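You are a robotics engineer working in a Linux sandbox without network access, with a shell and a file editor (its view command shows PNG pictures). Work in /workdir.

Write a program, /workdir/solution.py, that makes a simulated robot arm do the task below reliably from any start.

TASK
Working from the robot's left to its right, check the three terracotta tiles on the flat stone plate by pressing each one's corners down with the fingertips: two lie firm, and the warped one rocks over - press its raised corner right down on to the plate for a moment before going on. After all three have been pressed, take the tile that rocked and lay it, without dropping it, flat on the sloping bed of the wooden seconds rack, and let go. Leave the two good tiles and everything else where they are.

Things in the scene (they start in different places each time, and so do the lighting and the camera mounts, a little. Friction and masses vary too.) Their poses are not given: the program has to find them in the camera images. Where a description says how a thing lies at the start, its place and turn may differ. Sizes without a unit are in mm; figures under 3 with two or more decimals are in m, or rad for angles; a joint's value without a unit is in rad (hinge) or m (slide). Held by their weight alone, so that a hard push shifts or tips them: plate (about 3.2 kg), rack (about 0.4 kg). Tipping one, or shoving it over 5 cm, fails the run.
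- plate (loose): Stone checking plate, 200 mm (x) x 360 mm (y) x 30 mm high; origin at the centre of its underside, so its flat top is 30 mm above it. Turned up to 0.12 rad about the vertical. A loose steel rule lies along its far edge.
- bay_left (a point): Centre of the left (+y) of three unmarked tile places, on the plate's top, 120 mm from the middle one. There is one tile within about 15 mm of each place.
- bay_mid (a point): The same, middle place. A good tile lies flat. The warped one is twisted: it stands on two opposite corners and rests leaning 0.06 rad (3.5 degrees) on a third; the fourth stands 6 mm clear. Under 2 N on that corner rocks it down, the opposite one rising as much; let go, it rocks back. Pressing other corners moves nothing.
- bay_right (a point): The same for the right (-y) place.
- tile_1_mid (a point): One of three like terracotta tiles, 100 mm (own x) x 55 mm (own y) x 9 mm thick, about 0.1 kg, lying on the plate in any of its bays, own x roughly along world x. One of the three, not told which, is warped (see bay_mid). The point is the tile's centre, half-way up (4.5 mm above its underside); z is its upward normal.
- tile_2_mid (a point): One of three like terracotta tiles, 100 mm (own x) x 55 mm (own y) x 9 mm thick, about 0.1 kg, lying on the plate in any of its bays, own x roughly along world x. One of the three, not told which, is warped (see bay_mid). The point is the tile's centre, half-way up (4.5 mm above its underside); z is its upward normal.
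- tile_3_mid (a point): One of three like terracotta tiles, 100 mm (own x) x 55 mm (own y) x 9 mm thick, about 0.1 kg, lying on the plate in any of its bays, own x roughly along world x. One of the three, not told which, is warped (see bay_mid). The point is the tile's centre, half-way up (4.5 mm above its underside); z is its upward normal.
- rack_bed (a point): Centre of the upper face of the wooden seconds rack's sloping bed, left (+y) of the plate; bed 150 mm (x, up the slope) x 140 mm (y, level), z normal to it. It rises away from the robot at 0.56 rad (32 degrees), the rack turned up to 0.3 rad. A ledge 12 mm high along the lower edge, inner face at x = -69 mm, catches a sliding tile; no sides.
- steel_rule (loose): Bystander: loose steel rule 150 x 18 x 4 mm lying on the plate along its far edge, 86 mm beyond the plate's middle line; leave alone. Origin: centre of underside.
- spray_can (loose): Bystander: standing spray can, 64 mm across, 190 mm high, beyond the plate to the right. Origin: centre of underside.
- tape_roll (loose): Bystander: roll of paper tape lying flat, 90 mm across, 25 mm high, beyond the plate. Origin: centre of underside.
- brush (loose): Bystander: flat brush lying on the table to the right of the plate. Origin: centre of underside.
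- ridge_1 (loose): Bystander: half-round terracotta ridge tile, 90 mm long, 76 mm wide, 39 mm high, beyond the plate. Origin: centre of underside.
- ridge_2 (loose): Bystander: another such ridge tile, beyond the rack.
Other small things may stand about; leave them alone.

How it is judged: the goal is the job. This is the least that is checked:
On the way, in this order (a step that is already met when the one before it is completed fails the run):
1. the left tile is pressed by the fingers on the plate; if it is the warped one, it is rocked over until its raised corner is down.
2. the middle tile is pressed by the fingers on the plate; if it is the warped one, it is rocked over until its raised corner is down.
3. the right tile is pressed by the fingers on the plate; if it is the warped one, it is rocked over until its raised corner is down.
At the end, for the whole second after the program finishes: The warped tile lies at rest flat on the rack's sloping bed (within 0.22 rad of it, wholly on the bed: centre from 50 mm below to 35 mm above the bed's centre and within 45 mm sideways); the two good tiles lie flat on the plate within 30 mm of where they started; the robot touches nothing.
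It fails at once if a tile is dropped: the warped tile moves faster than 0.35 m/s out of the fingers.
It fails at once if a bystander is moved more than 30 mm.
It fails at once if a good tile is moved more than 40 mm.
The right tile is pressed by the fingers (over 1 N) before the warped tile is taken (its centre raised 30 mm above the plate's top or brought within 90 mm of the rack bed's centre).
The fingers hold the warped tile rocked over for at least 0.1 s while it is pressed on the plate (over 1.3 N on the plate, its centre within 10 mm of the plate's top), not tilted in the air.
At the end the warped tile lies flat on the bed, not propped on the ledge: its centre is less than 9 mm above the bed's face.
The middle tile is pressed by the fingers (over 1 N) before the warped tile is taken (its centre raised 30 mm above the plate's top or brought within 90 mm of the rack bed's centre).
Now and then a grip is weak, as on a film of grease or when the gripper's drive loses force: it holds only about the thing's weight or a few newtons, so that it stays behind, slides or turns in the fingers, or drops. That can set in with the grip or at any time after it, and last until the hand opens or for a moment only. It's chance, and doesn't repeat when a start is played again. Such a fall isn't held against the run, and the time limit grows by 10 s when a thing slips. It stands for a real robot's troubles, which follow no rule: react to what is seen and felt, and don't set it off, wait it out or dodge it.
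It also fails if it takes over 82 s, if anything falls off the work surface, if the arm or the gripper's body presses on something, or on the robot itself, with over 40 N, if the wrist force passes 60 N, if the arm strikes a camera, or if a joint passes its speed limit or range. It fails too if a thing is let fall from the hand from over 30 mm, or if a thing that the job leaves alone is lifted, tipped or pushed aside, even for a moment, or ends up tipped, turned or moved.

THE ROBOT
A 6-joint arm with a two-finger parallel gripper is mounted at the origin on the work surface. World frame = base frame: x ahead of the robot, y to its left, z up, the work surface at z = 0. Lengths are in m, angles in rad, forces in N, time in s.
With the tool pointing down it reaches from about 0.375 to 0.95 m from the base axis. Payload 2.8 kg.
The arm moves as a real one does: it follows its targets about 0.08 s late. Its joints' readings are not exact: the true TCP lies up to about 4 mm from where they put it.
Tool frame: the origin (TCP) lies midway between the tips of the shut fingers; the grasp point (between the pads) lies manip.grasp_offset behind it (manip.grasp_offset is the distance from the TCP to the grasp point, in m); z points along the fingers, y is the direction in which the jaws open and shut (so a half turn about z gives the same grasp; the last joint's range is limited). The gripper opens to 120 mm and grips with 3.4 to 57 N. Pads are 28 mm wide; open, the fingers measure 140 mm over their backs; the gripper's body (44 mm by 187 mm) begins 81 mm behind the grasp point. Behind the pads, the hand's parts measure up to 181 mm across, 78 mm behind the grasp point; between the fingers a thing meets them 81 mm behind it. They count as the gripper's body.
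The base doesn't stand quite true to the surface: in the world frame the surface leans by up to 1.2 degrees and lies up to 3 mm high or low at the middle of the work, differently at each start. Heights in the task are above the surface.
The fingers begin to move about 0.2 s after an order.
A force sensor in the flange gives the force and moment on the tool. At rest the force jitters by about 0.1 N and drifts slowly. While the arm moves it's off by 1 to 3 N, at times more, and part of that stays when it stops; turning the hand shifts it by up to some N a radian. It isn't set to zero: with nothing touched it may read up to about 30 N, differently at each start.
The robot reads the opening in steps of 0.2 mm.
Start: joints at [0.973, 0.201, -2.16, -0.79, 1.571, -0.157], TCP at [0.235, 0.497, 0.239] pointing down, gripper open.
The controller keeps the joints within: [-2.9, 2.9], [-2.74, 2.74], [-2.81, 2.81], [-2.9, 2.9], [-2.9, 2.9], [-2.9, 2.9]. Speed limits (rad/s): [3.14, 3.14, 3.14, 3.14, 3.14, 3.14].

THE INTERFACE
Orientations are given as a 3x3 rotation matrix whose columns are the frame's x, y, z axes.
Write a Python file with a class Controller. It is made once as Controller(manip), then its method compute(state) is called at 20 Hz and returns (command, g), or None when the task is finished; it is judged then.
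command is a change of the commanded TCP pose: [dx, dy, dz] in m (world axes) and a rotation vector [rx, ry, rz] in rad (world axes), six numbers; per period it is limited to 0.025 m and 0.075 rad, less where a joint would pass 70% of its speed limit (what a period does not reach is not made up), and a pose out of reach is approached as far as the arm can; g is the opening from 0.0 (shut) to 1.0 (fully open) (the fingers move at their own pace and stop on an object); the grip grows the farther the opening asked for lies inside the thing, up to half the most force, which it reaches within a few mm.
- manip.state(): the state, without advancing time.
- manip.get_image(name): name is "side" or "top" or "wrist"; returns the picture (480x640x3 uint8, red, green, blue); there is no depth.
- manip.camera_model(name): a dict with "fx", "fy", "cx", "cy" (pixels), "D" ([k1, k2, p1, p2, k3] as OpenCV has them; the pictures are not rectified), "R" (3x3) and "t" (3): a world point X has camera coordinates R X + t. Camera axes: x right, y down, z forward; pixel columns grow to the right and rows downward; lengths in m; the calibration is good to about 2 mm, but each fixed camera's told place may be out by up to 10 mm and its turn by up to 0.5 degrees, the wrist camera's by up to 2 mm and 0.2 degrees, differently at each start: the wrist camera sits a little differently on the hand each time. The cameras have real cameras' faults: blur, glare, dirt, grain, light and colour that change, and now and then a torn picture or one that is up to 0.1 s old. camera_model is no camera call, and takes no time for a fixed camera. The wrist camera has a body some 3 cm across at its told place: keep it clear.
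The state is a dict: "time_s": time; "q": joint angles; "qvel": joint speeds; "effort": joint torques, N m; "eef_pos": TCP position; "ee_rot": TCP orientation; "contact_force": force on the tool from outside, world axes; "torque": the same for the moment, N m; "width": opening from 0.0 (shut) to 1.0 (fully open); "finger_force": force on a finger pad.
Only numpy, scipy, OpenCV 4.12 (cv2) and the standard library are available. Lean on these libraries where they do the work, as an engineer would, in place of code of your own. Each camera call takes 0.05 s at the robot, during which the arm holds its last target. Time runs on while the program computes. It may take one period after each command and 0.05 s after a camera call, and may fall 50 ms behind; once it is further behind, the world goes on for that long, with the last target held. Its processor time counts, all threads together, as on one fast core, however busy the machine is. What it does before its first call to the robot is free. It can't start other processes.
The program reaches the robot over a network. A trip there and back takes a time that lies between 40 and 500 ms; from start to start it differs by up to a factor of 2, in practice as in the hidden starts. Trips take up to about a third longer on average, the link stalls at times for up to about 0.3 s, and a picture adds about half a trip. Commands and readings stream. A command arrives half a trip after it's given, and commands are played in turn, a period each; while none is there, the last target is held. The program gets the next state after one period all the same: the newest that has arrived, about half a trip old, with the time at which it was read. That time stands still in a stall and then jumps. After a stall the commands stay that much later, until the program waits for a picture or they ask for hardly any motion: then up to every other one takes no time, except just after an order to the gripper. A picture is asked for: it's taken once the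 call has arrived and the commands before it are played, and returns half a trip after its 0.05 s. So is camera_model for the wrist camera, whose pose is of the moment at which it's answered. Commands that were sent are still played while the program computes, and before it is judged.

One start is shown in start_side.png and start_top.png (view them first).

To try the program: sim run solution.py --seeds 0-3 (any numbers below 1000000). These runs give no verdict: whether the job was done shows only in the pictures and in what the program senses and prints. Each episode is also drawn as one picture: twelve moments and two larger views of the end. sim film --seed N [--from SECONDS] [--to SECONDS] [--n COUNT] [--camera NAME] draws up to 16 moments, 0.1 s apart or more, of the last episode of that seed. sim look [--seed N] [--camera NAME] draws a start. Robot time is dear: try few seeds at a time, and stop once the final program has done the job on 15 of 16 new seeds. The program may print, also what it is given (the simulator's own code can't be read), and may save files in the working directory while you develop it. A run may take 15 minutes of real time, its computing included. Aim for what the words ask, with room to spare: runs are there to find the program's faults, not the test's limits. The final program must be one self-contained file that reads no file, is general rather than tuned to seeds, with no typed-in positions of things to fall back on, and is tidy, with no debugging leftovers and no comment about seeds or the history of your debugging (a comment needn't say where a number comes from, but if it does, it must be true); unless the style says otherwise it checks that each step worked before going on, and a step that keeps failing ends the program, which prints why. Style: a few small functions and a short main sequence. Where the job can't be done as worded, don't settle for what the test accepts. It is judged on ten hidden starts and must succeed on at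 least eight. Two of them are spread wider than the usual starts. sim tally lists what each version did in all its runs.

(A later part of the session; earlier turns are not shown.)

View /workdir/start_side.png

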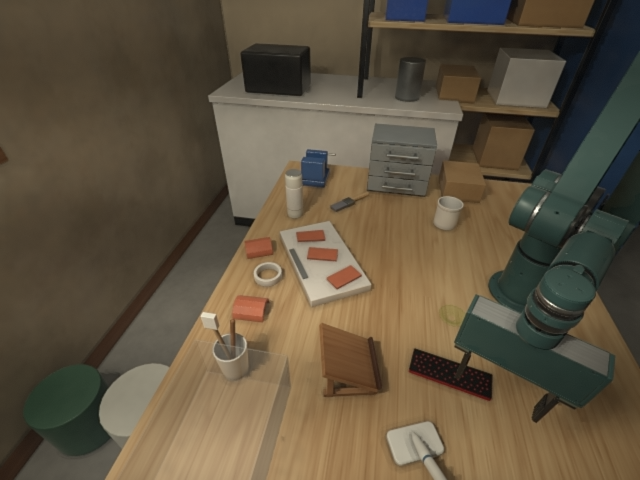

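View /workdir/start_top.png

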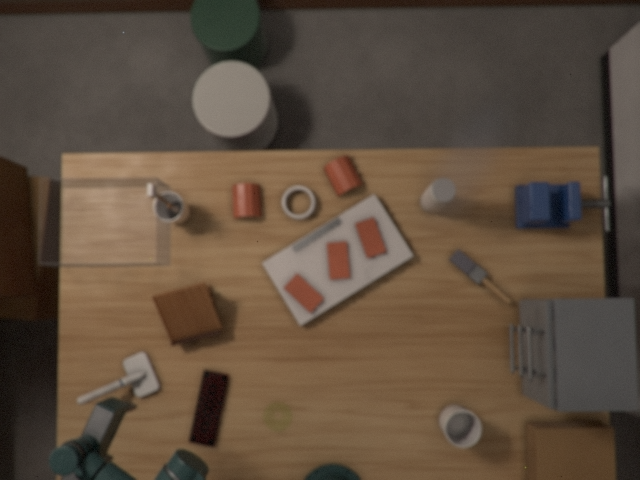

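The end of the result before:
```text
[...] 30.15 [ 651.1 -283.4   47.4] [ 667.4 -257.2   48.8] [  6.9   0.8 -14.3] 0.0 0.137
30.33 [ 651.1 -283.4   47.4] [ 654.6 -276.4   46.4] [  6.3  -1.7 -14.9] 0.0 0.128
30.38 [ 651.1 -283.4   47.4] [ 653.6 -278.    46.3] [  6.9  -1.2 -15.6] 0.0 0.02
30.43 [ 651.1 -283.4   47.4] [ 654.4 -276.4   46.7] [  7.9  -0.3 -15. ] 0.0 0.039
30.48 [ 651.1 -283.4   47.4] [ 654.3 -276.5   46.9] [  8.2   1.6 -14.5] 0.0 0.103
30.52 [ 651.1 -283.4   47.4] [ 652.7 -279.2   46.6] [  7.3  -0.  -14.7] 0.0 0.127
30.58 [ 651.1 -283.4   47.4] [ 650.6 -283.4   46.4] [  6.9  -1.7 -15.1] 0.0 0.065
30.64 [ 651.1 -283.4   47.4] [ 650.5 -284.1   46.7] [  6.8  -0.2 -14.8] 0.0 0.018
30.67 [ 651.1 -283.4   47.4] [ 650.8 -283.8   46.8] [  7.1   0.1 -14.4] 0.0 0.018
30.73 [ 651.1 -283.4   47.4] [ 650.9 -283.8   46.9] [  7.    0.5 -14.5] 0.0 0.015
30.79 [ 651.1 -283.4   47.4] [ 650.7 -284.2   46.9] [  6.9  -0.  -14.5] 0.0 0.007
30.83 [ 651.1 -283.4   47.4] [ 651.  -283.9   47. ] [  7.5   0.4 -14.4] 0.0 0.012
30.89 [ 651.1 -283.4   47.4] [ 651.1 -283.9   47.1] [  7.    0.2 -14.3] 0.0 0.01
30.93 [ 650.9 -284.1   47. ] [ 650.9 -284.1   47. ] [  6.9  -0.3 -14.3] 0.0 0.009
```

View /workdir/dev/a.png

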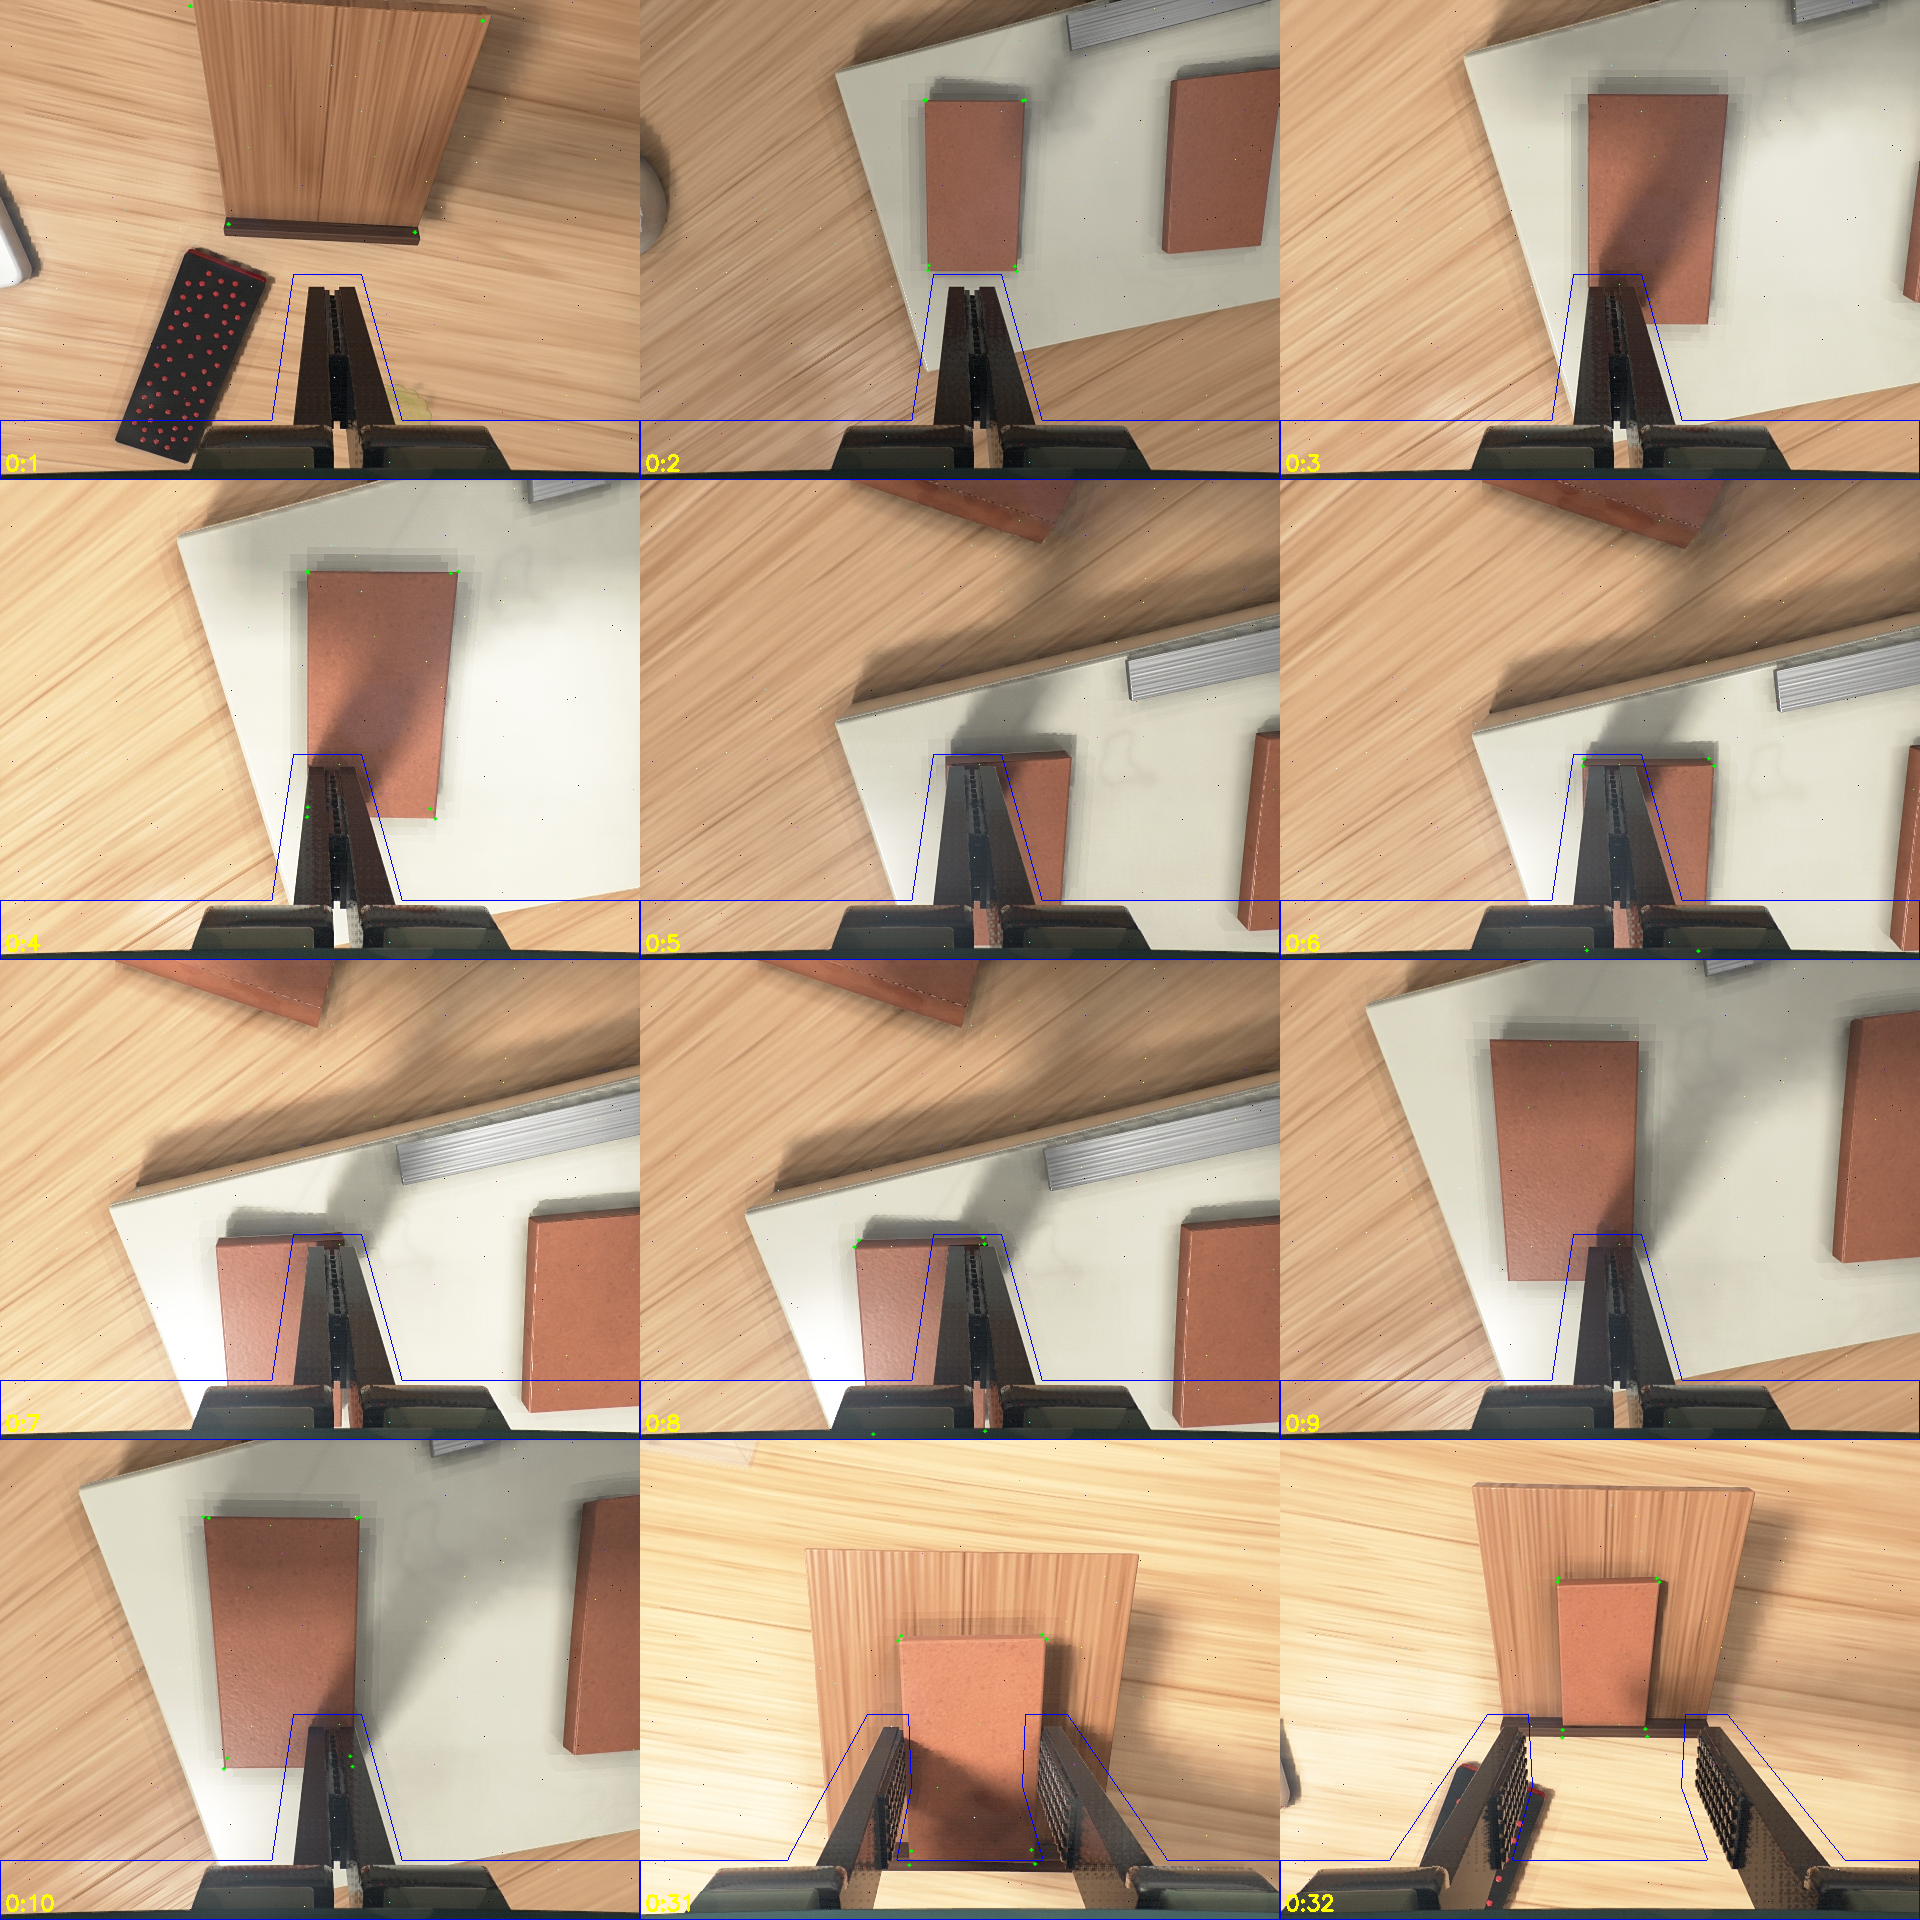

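```bash
cd /workdir; cat > dev/t3.py <<'E'
import sys,time;sys.path.insert(0,'dev')
from show import *
def rock(views,tile,free=False):
    level=Pose(tile.p,turn(yaw_of(tile.R)))
    data=[]
    for v in views:
        t=fit_tile(v,level,np.array([.003,.003,.001]),np.array([.002,.002,.05]))
        if t is None: print('nofit');t=level
        data.append((v,t,*tile_edges(v,t,7)))
    def err(x,k):
        out=[]
        for i,(v,t,P,N,E) in enumerate(data):
            h=lambda s:np.prod(.5+s*np.sign(CORNERS[k,:2])*P[:,:2]/TILE[:2],1)
            lift=x[0]*h(-1 if i==k+1 else 1)
            if free: lift=x[0]*h(1)+x[20+i]*(h(-1)-h(1))*(i>0)
            a=x[5+3*i:8+3*i]
            Q=P+.001*np.c_[a[0]-a[2]*P[:,1]*20,a[1]+a[2]*P[:,0]*20,lift+x[1]+P[:,:2]@x[2:4]*20]
            out.append(((v.project(np.r_[t.p[:2],level.p[2]]+Q@turn(yaw_of(t.R)).T)-E)*N).sum(1)+x[4])
        return np.r_[np.concatenate(out),x*.2,x[2:5]]
    for k in range(4):
        s=least_squares(err,np.zeros(25 if free else 20),args=(k,),loss='soft_l1',f_scale=.5)
        print('  ',k,round(s.cost,1),s.x[:5],s.x[20:],len(s.fun))
for s in (0,1):
    L,V,E=load(s)
    for j in range(3):
        ev=E[1+5*j:6+5*j];print(s,j)
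        rock([V[e[0]] for e in ev],Pose(*ev[0][3]))
        if (s,j) in((0,0),(1,2)): rock([V[e[0]] for e in ev],Pose(*ev[0][3]),True)
L,V,E=load(0)
for st,p in L:
    if 59.2<st['time_s']<61.0: print('%.2f'%st['time_s'],p*1000,st['eef_pos']*1000,st['contact_force'],round(st['finger_force'],1),round(st['width']*120,1))
E
python3 dev/t3.py
```

```text
0 0
   0 12.9 [-2.5  1.9  0.5  2.  -0.1] [] 501
   1 8.4 [ 5.8 -0.5 -0.8 -0.2 -0. ] [] 501
   2 14.5 [-5.   2.   1.7  0.   0. ] [] 501
   3 10.3 [ 2.7 -0.3  0.4  2.5  0. ] [] 501
   0 10.8 [-4.7  2.3 -0.1  3.4 -0.1] [-0.  -1.5  7.1 -0.5 -0.5] 506
   1 7.7 [ 4.8 -0.5 -0.8  0.1  0. ] [-0.   0.3  4.1  1.1 -0.9] 506
   2 9.3 [-5.3  2.3  1.6  0.3  0. ] [-0.  -0.1 -9.  -1.1 -0.7] 506
   3 9.4 [ 3.  -0.2  0.4  2.5  0. ] [ 0.   0.4 -2.4  0.4  2.8] 506
0 1
   0 51.2 [-0.9  0.6 -0.2 -1.  -0. ] [] 549
   1 48.0 [-1.1  1.1  0.3 -1.1 -0.1] [] 549
   2 49.3 [ 2.4  0.5  0.1 -0.8 -0.1] [] 549
   3 43.0 [-1.7  1.6  0.1 -1.6 -0.2] [] 549
0 2
   0 77.5 [-3.   0.8  1.  -1.3  0. ] [] 526
   1 81.8 [ 4.7 -1.4 -0.2 -3.   0.1] [] 526
   2 82.4 [-4.1  0.8  1.8 -2.6  0.1] [] 526
   3 71.9 [ 4.7 -2.8  1.5 -0.7  0.3] [] 526
1 0
   0 86.1 [-1.3  1.5 -0.2 -0.7 -0.3] [] 527
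   1 86.1 [ 2.9  0.2 -0.8 -1.6 -0.3] [] 527
   2 85.7 [-2.8  1.6  0.5 -1.6 -0.2] [] 527
   3 81.1 [ 3.5 -0.7  0.3 -0.1 -0.2] [] 527
1 1
   0 17.0 [ 0.2 -1.2 -0.8 -0.2  0.1] [] 525
   1 16.7 [-0.9 -1.  -0.6 -0.   0.1] [] 525
   2 16.8 [ 0.7 -1.3 -0.9 -0.   0.1] [] 525
   3 16.8 [-0.4 -1.  -0.8 -0.3  0.1] [] 525
1 2
   0 70.7 [-9.8  3.  -2.3  3.5 -0.7] [] 583
   1 61.0 [ 4.  -0.3 -1.5  0.2 -0.3] [] 583
   2 105.0 [-4.3  2.3  0.4 -0.7 -0.5] [] 583
   3 43.0 [ 4.4 -0.8 -0.6  0.3 -0.6] [] 583
   0 28.8 [-10.1   3.5  -1.3   3.   -0.8] [-0.  -2.3  0.1 -0.7 -2.3] 588
   1 14.7 [ 7.2 -2.4 -0.7 -0.2  0. ] [0.  1.4 4.9 3.9 1.4] 588
   2 29.9 [-9.9  2.8  2.5 -3.7 -0.4] [-0.  -0.2 -2.5 -1.6 -0.1] 588
   3 18.6 [ 7.  -2.2  2.4  5.4 -0.1] [ 0.  -0.6 -4.2 -3.1 -0.5] 588
59.23 [ 698.8 -127.9   30.5] [ 700.7 -128.5   31.9] [ 4.9  2.  -5.4] 4.7 71.1
59.28 [ 698.8 -127.9   31.1] [ 700.7 -128.5   32. ] [ 4.9  2.  -5.2] 4.6 71.1
59.32 [ 698.8 -127.9   32.3] [ 700.7 -128.5   31.9] [ 5.1  1.9 -5.4] 4.7 71.1
59.38 [ 698.8 -127.9   33. ] [ 700.7 -128.5   31.9] [ 5.   2.2 -5.2] 4.6 71.1
59.43 [ 698.8 -127.9   33. ] [ 700.7 -128.5   31.9] [ 5.   1.9 -5.3] 4.7 71.1
59.48 [ 698.8 -127.9   33. ] [ 700.7 -128.5   31.9] [ 5.1  2.1 -5.3] 4.7 71.1
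59.52 [ 698.8 -127.9   33. ] [ 700.7 -128.5   31.9] [ 4.9  2.  -5.4] 4.6 71.1
59.58 [ 698.8 -127.9   33. ] [ 700.7 -128.5   31.9] [ 5.3  2.  -5.2] 4.7 71.1
59.63 [ 698.8 -127.9   33. ] [ 700.7 -128.5   31.9] [ 5.1  2.1 -5.3] 4.6 71.1
59.68 [ 698.8 -127.9   33. ] [ 700.7 -128.5   31.9] [ 5.1  2.1 -5.3] 4.6 71.1
59.73 [ 698.8 -127.9   33. ] [ 700.7 -128.5   31.9] [ 5.   1.9 -5.5] 4.7 71.1
59.76 [ 698.8 -127.9   33. ] [ 700.7 -128.5   31.9] [ 5.2  1.8 -5.4] 4.6 71.1
59.83 [ 698.8 -127.9   33. ] [ 701.4 -126.7   31.8] [11.7  5.5 -9.3] 2.6 63.2
59.88 [ 698.8 -127.9   33. ] [ 701.1 -126.5   31.8] [ 9.8  5.  -9.7] 29.0 54.6
59.92 [ 698.8 -127.9   33. ] [ 701.1 -126.6   31.7] [ 9.2  6.5 -8.3] 29.1 54.6
59.98 [ 698.8 -127.9   33. ] [ 701.1 -126.7   31.8] [ 9.4  5.1 -8.5] 30.1 54.6
60.03 [ 698.8 -127.9   33. ] [ 701.1 -127.    31.8] [ 9.1  5.6 -8. ] 32.5 54.6
60.08 [ 698.8 -127.9   33.3] [ 700.9 -128.4   31.9] [ 9.1  2.1 -9.4] 8.3 55.1
60.13 [ 698.8 -127.9   34.1] [ 700.9 -128.5   31.9] [  9.4   1.7 -10.4] 4.6 55.1
60.17 [ 698.8 -127.9   35.5] [ 700.9 -128.    31.9] [ 9.1  2.5 -8.3] 5.7 54.9
60.22 [ 698.8 -127.9   37.3] [ 700.9 -128.1   31.9] [ 8.6  2.8 -8.5] 4.7 54.9
60.27 [ 698.8 -127.9   39.4] [ 700.9 -128.3   31.9] [ 8.8  2.3 -8.8] 4.6 54.9
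60.33 [ 698.8 -127.9   41.5] [ 700.9 -128.3   31.9] [ 8.8  2.3 -9. ] 4.4 55.1
60.38 [ 698.8 -127.9   43.6] [ 700.4 -128.3   31.9] [  9.1   2.3 -12.7] 3.2 54.9
60.43 [ 698.8 -127.9   45.4] [ 699.4 -128.1   32.1] [  8.9   2.2 -15.7] 3.4 54.9
60.47 [ 698.8 -127.9   46.8] [ 698.9 -127.9   32.8] [  8.    2.6 -16.2] 4.1 54.9
60.52 [ 698.8 -127.9   47.6] [ 699.7 -128.2   36.4] [  8.5   2.2 -15.6] 4.4 54.9
60.58 [ 698.8 -127.9   48. ] [ 701.1 -128.5   41.1] [  8.7   2.8 -15.1] 0.2 52.8
60.62 [ 698.8 -127.9   48. ] [ 701.7 -128.7   44. ] [  9.    1.9 -15.1] 0.0 47.0
60.68 [ 698.8 -127.9   48. ] [ 701.4 -128.7   46.7] [  8.8   1.8 -14.5] 0.0 44.3
60.73 [ 698.8 -127.9   48. ] [ 700.7 -128.5   47.9] [  9.1   2.  -15. ] 0.0 43.4
60.78 [ 698.8 -127.9   48. ] [ 700.2 -128.2   48.6] [  9.    2.  -14.9] 0.0 43.2
60.83 [ 698.8 -127.9   48. ] [ 699.9 -128.2   48.9] [  9.    1.9 -14.7] 0.0 43.2
60.88 [ 698.8 -127.9   48. ] [ 699.6 -128.1   48.8] [  9.3   1.9 -15.2] 0.0 42.9
60.93 [ 699.1 -127.9   48.3] [ 699.1 -127.9   48.3] [  9.4   2.  -14.7] 0.0 42.9
60.98 [ 699.1 -127.9   48.3] [ 698.9 -127.9   48.2] [  9.4   1.8 -14.6] 0.0 42.9
```

```bash
cd /workdir; cat > dev/t4.py <<'E'
import sys,time;sys.path.insert(0,'dev')
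from show import *
o=[]
for s,j in ((0,2),(1,0),(1,2),(0,1)):
    L,V,E=load(s);ev=E[1+5*j:6+5*j];tile=Pose(*ev[0][3]);level=Pose(tile.p,turn(yaw_of(tile.R)))
    for e in ev:
        v=V[e[0]];t=fit_tile(v,level,np.array([.003,.003,.001]),np.array([.002,.002,.05]))
        P,N,Ed=tile_edges(v,t,7);U=v.project(t.p+P@t.R.T);r=((Ed-U)*N).sum(1)
        im=cv2.resize(v.im[...,::-1],None,fx=1.2,fy=1.2)
        for u,n,k in zip(U,N,r):
            cv2.line(im,tuple((u*1.2).astype(int)),tuple((u*1.2+n*k*15).astype(int)),(0,255,0) if k>0 else (255,0,0),1)
        o.append(im[70:520,200:600])
mont(o,5)
E
python3 dev/t4.py
```

View /workdir/dev/a.png

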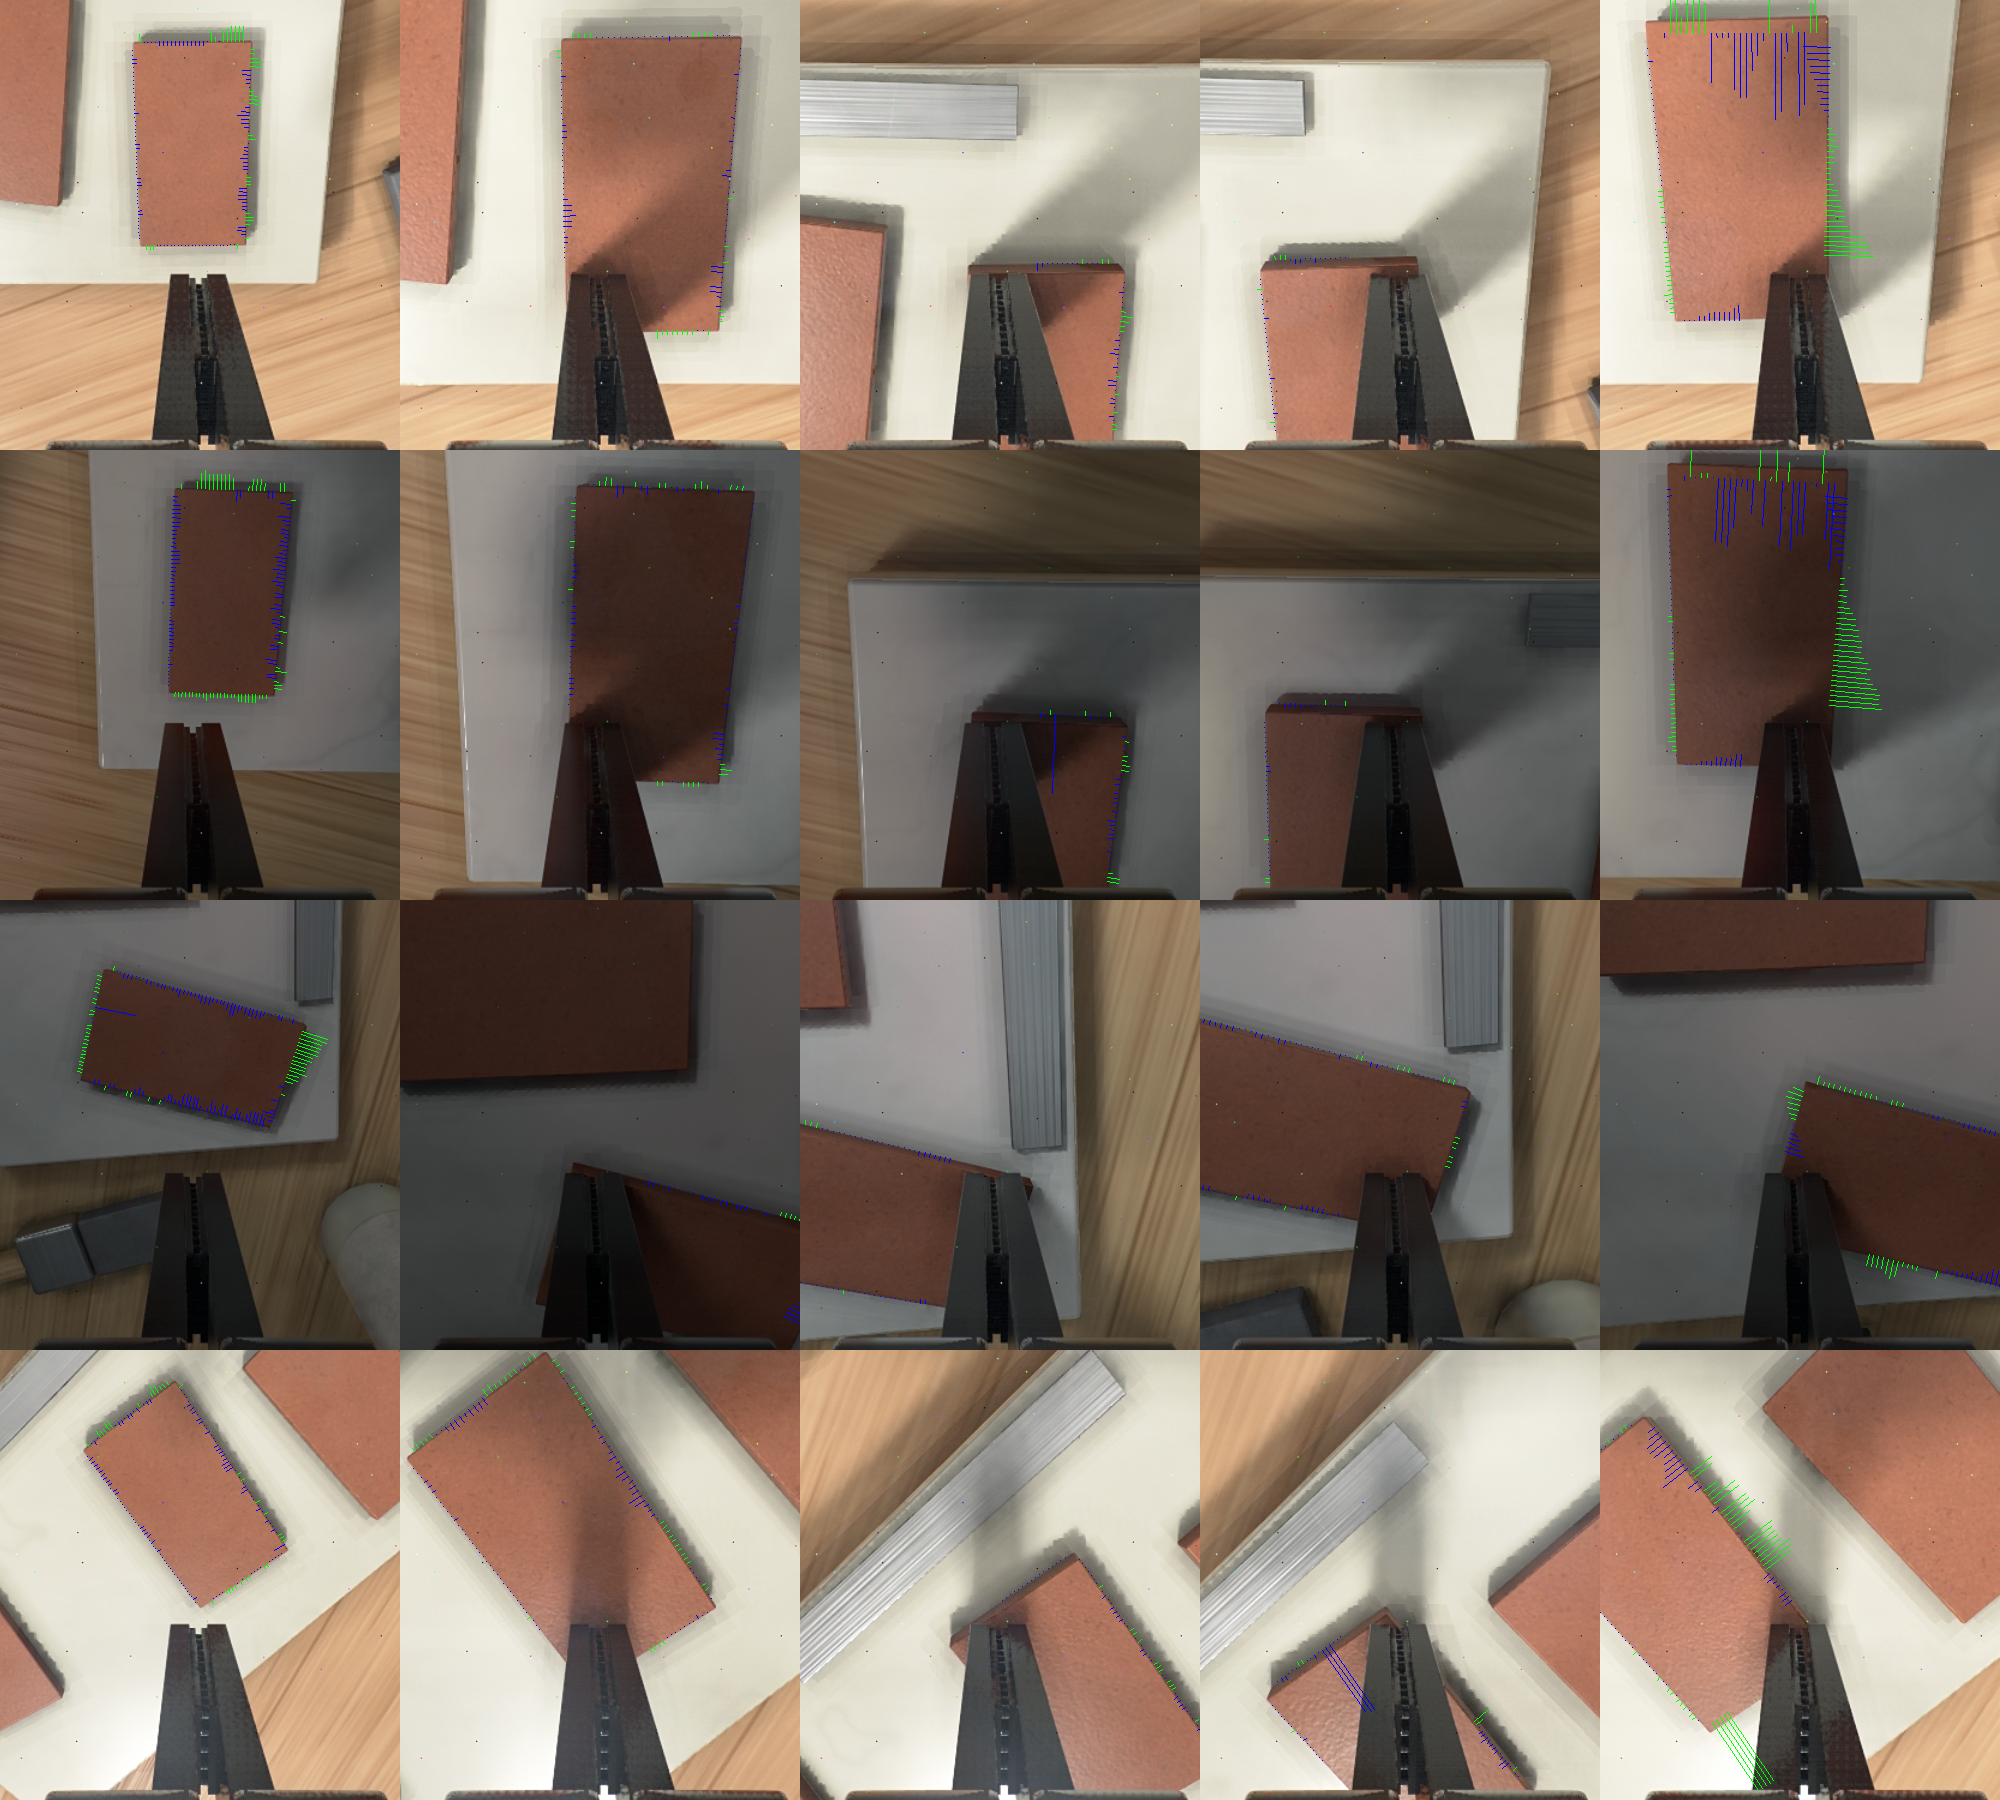

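```bash
cd /workdir; python3 - <<'E'
import re
s=open('solution.py').read()
def fn(name,new,ind=''):
    global s
    m=re.search(r'^%sdef %s\(.*?(?=^\n%s\S|^\n\n\S)'%(ind,name,ind if ind else '\n'),s,re.S|re.M)
    s=s[:m.start()]+new.lstrip('\n')+s[m.end():]
def rep(a,b):
    global s
    assert s.count(a)==1,a
    s=s.replace(a,b)
rep('ROCKED = 0.06                           # half the angle through which the warped tile rocks','WARP = 0.006\nTIME_LIMIT, SLIP_TIME = 82.0, 10.0')
rep('for search in (14, 8, 5):','for search in (20, 10, 6):')
rep('if search < 10 else','if search < 20 else')
rep('''    return moved(x) if np.mean(np.abs(errors(x)) < 1.5) > 0.6 else None''','''    return moved(x) if np.mean(np.abs(errors(x)) < 2.5) > 0.8 else None''')
rep('''    def hide(self, points):
''','''    def hide(self, frame, centre, size):
        points = frame.p + (centre + BOX * size) @ frame.R.T
''')
rep('''            finger = BOX * [0.034, 0.017, 0.085] + [0, side * (self.width / 2 + 0.0055), 0.0415]
            view.hide(hand.p + finger @ hand.R.T)
''','''            view.hide(hand, [0, side * (self.width / 2 + 0.0055), 0.0415], [0.034, 0.017, 0.085])
''')
fn('see_tile','''
def see_tile(view, guess, bed):
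    """A tile near the guess: lying as the guess does if that fits, else leaning as it may."""
    view.hide(bed, LEDGE, LEDGE_SIZE)       # the ledge has the hue of a tile
    rough = best(rectangles(view, 10 * CLAY, TILE, guess.p, 0.04, fan(guess.R, 0.3, 0.06), 0.0015, 0.006))
    return rough and (fit_tile(view, rough, 0.01, FLAT) or fit_tile(view, rough, 0.01, 0.15))


def see_held(view, guess, bed):
    """The tile in the hand, where it may have slid or turned between the pads."""
    view.hide(bed, LEDGE, LEDGE_SIZE)
    return fit_tile(view, guess, (0.01, 0.002, 0.001), (0.002, 0.05, 0.01))


def rocking(sightings):
    """How far a corner of a tile went down, from its (view, pose) at rest and under each of the presses.

    Each corner in turn is taken to stand raised, except while it is pressed, when the opposite one does;
    the height that explains the outlines best is returned. It is near zero for a firm tile.
    """
    outlines = [(view, tile, *tile_edges(view, tile, 7)) for view, tile in sightings]
    level = np.mean([tile.p[2] for _, tile in sightings])

    def errors(x, raised):      # lengths in mm; a slope or turn counts by what it does 50 mm out
        rise, height, slope, bloom, nudges = x[0], x[1], x[2:4] / 0.05, x[4], x[5:].reshape(-1, 3)
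        out = [0.2 * x, x[2:5]]
        for pressed, (view, tile, points, normals, edges) in enumerate(outlines, -1):
            xy, nudge = points[:, :2], nudges[pressed]
            high = np.sign(CORNERS[raised, :2]) * (-1 if pressed == raised else 1)
            lift = height + xy @ slope + rise * np.prod(0.5 + high * xy / TILE[:2], 1)
            bent = points + np.c_[nudge[:2] + nudge[2] / 0.05 * xy[:, ::-1] * [-1, 1], lift] / 1000
            pixels = view.project(np.r_[tile.p[:2], level] + bent @ turn(yaw_of(tile.R)).T)
            out.append(((pixels - edges) * normals).sum(1) + bloom)
        return np.concatenate(out)

    fits = [least_squares(errors, np.zeros(5 + 3 * len(outlines)), args=(raised,), loss="soft_l1", f_scale=0.4,
                          ftol=1e-4, max_nfev=15) for raised in range(len(CORNERS))]
    return min(((fit.cost, fit.x[0] / 1000) for fit in fits if fit.x[0] > 0), default=(0, 0))[1]
''')
rep('AT_LEDGE =','LEDGE_SIZE = np.array([0.006, 0.140, 0.012])\nAT_LEDGE =')
rep('# Colours,','FLAT = (0.002, 0.002, 0.1)              # how far a fit may turn a tile that lies on a known surface\n# Colours,')
fn('settle','''
    def settle(self):
        """Wait in free space for the arm to stop; take its pose as the target and its force as zero."""
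        still_since = self.state["time_s"]
        for _ in range(50):
            yield np.zeros(6)
            if np.abs(self.state["qvel"]).max() > 0.025:
                still_since = self.state["time_s"]
            arrived = np.linalg.norm(self.pose.p - self.target.p) < 0.002
            if self.state["time_s"] - still_since > (0.07 if arrived else 0.35):
                break
        self.target, self.zero = self.pose, np.array(self.state["contact_force"])
''','    ')
rep('''        self.target = self.pose
        self.opening''','''        self.target, self.zero = self.pose, None
        self.opening''')
fn('touch','''
    def touch(self, direction, travel, force, speed):
        """Advance until something pushes back steadily with the force; returns whether it did."""
        start, stamp = self.target.p, None
        while (self.target.p - start) @ direction < travel:
            lead = (self.target.p - self.pose.p) @ direction
            if lead < 0.006 + speed and (self.zero - self.state["contact_force"]) @ direction > force:
                # The target runs ahead of the late readings: take back all but enough to keep pressing.
                yield self.step(self.target.p - np.clip(lead - force * 0.0003, 0, 0.004) * direction, self.target.R)
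                yield from self.wait(0.15)
                if (self.zero - (yield from self.wait(0.15))) @ direction > force:
                    return True
            fresh, stamp = self.state["time_s"] != stamp, self.state["time_s"]
            yield self.step(self.target.p + fresh * speed * DT * direction, self.target.R)
        return False

    def catch_up(self, distance):
        """Wait until the readings show the hand within the distance of its target."""
        for _ in range(20):
            if np.linalg.norm(self.pose.p - self.target.p) < distance:
                return
            yield np.zeros(6)
'''.replace("lead < 0.006 + speed and ",""),'    ')
rep('''        yield from self.wait(0.2)

    def view''','''        yield from self.wait(0.1)

    def view''')
fn('measure_rack','''
def measure_rack(arm, guesses):
    """Pose of the bed, and the line of sight along which it is still uncertain."""
    for guess in guesses:
        yield from arm.go(guess.p + guess.R @ [-0.075, 0, 0.1], guess.R)
        bed = yield from arm.see(see_bed, guess)
        if bed:
            return bed, compose(arm.pose, arm.mount).p - (bed.p + bed.R @ LEDGE)
    raise Failure("the wrist camera does not show the rack's ledge")
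''')
fn('measure_tile','''
def measure_tile(arm, guess, R, bed):
    """Look at a tile from high enough for the gripper's body to pass over the spray can."""
    yield from arm.go(guess.p + R @ [-0.04, 0, 0] + 0.09 * UP, R)
    return (yield from arm.see(see_tile, guess, bed))
''')
fn('press_corners','''
def press_corners(arm, tile):
    """Press each corner firmly down; returns the tile's pose, how far it rocked, and the places touched."""
    sightings, touches = [(arm.last_view, tile)], []
    top = tile.p[2] + TILE[2] / 2 + 0.003
    for corner in CORNERS:
        spot = (tile.p + tile.R @ corner)[:2]
        yield from arm.move(np.r_[spot, top + WARP + 0.003])
        yield from arm.move(np.r_[spot, top + 0.0015])
        yield from arm.catch_up(0.012)
        if not (yield from arm.touch(-UP, 0.015, 3.5, 0.006)):
            raise Failure("the fingertips found nothing at a tile's corner")
        touches.append(arm.pose.p)
        top = arm.pose.p[2]
        tile = yield from arm.see(fit_tile, tile, (0.005, 0.005, 0.001), FLAT)
        if tile is None:
            raise Failure("the pressed tile cannot be made out")
        sightings.append((arm.last_view, tile))
        yield from arm.move(np.r_[spot, top + WARP + 0.005])
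    yield from arm.move(tile.p + 0.08 * UP)
    return tile, rocking(sightings), touches
''')
fn('check_tiles','''
def check_tiles(arm, scene, bed):
    """Press the tiles from left to right; returns them, which one rocked, and the bench's plane."""
    tiles, rocks, touches, error = [], [], [], np.zeros(3)
    for name, guess in zip(("left", "middle", "right"), scene.tiles):
        tile = yield from measure_tile(arm, Pose(guess.p + error, guess.R), pressing_frame(guess, scene.cans), bed)
        if tile is None:
            raise Failure(f"the wrist camera does not show the {name} tile")
        error = tile.p - guess.p
        tile, rock, touched = yield from press_corners(arm, tile)
        print(f"{name} tile: a corner gave by {rock * 1000:.1f} mm")
        tiles, rocks, touches = tiles + [tile], rocks + [rock], touches + touched
    if max(rocks) < WARP / 2:
        raise Failure("none of the tiles rocked")
    x, y, z = np.transpose(touches)
    bench = np.linalg.lstsq(np.c_[x, y, np.ones(len(x))], z - PLATE[2] - TILE[2], rcond=None)[0]
    return tiles, int(np.argmax(rocks)), bench
''')
rep('''            found = find(self.view(), *args)
''','''            self.last_view = self.view()
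            found = find(self.last_view, *args)
''')
rep('''        self.opening = 0.0
''','''        self.opening, self.last_view = 0.0, None
''')
rep('''    yield from arm.jaws(TILE[1] + 0.016)
    yield from arm.go(place + 0.013 * normal, base @ turn(0, -lean))
    if not (yield from arm.touch(-normal, 0.035, 3.0, 0.015)):
        return None
    yield from arm.move(arm.target.p + normal * ((arm.pose.p - arm.target.p) @ normal + 0.001))
''','''    arm.opening = STRADDLE
    yield from arm.go(place + 0.009 * normal, base @ turn(0, -lean))
    if not (yield from arm.touch(-normal, 0.035, 3.0, 0.013)):
        return None
''')
rep('PLATE = np','STRADDLE = TILE[1] + 0.016              # opening that clears a tile and fits between it and the next\nPLATE = np')
fn('carry','''
def carry(arm, held, bed):
    """Bring the tile over the bed; returns its pose in the hand as seen there, or None if it was lost."""
    over = hand_for(bed, held, AT_LEDGE + 0.035, 0.06)
    for goal in (Pose(np.r_[arm.target.p[:2], over.p[2] + 0.005], None), over,
                 hand_for(bed, held, AT_LEDGE + 0.01, 0.016)):
        yield from arm.move(*goal, go_on=arm.holds_tile)
    yield from arm.settle()
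    tile = arm.holds_tile() and (yield from arm.see(see_held, compose(arm.pose, held), bed))
    if not arm.holds_tile():
        return None
    return relative(tile, arm.pose) if tile else held
''')
fn('lay','''
def lay(arm, held, bed, sight):
    """Touch the bed with the tile and ease it down to the ledge; returns the bed's pose as felt."""
    normal = bed.R[:, 2]
    yield from arm.move(*hand_for(bed, held, AT_LEDGE + 0.01, 0.005), speed=0.03)
    if not (yield from arm.touch(-normal, 0.02, 2.0, 0.007)):
        raise Failure("the rack's bed is not where it was seen")
    if arm.holds_tile():
        height = relative(compose(arm.pose, held), bed).p[2] - TILE[2] / 2
        bed = Pose(bed.p + sight * height / (sight @ normal), bed.R)
        yield from arm.move(*hand_for(bed, held, AT_LEDGE + 0.002, 0), speed=0.02)
    return bed
''')
fn('lies_on','''
def lies_on(tile, bed):
    """Whether the tile lies flat and wholly on the bed, and not on the ledge."""
    (x, y, z), R = relative(tile, bed)
    lower_edge = x - np.abs(R[0]) @ TILE / 2
    return lower_edge > -0.076 and x < 0.03 and abs(y) < 0.04 and z < 0.014 and R[2, 2] > np.cos(0.1)
''')
fn('job','''
def job(arm):
    scene = yield from find_layout(arm)
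    bed, sight = yield from measure_rack(arm, scene.racks)
    good, warped, bench = yield from check_tiles(arm, scene, bed)
    bed = Pose(bed.p + sight / sight[2] * (bench @ [*bed.p[:2], 1]), bed.R)
    cans = [can + good[2].p - scene.tiles[2].p for can in scene.cans]
    guess, deadline = good.pop(warped), TIME_LIMIT
    arm.opening = STRADDLE
    while arm.state["time_s"] < deadline - 3.5:
        tile = yield from measure_tile(arm, guess, turn(yaw_of(guess.R), guess.R[2, 0] * 0.7), bed)
        if tile and lies_on(tile, bed):
            print("the warped tile lies on the rack")
            return
        if tile is None:
            guess = yield from search(arm, bed, good)
            continue
        held = yield from pick(arm, tile, bed, cans)
        held = held and (yield from carry(arm, held, bed))
        if held:
            bed = yield from lay(arm, held, bed, sight)
        if not arm.holds_tile():
            print("the tile is not in the fingers: looking for it again")
            deadline = TIME_LIMIT + SLIP_TIME
        yield from arm.jaws(STRADDLE)
        yield from arm.move(arm.target.p + 0.01 * arm.target.R[:, 2] + 0.015 * UP)
        if held:
            guess = compose(bed, Pose([AT_LEDGE, 0, TILE[2] / 2], np.eye(3)))
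        elif np.linalg.norm((arm.pose.p - tile.p)[:2]) < 0.04:
            guess = tile
        else:
            guess = yield from search(arm, bed, good)
    raise Failure("time is up, and the tile has not been seen lying on the rack")
''')
open('solution.py','w').write(s)
E
cat > dev/t5.py <<'E'
import sys,time;sys.path.insert(0,'dev')
from show import *
for s in sys.argv[1:]:
    L,V,E=load(s);bed=Pose(*[e for e in E if e[1]=='see_bed'][-1][3]);E=[e for e in E if e[1]!='see_bed'];r=[]
    for j in range(3):
        ev=E[5*j:5+5*j]
        if len(ev)<5: break
        v=V[ev[0][0]];t=see_tile(v,Pose(*ev[0][2][0]),bed);S=[(v,t)]
        for e in ev[1:]:
            v=V[e[0]];t2=fit_tile(v,t,(.005,.005,.001),FLAT)
            if not t2: print('nofit',e[0])
            t=t2 or t;S.append((v,t))
        t0=time.process_time();r.append(rocking(S)*1000)
    print(s,np.array(r),round(time.process_time()-t0,2))
E
python3 dev/t5.py 0 1
```

```text
0 [5.8 2.7 0.3] 1.02
1 [0.2 0.7 3.2] 3.03
```

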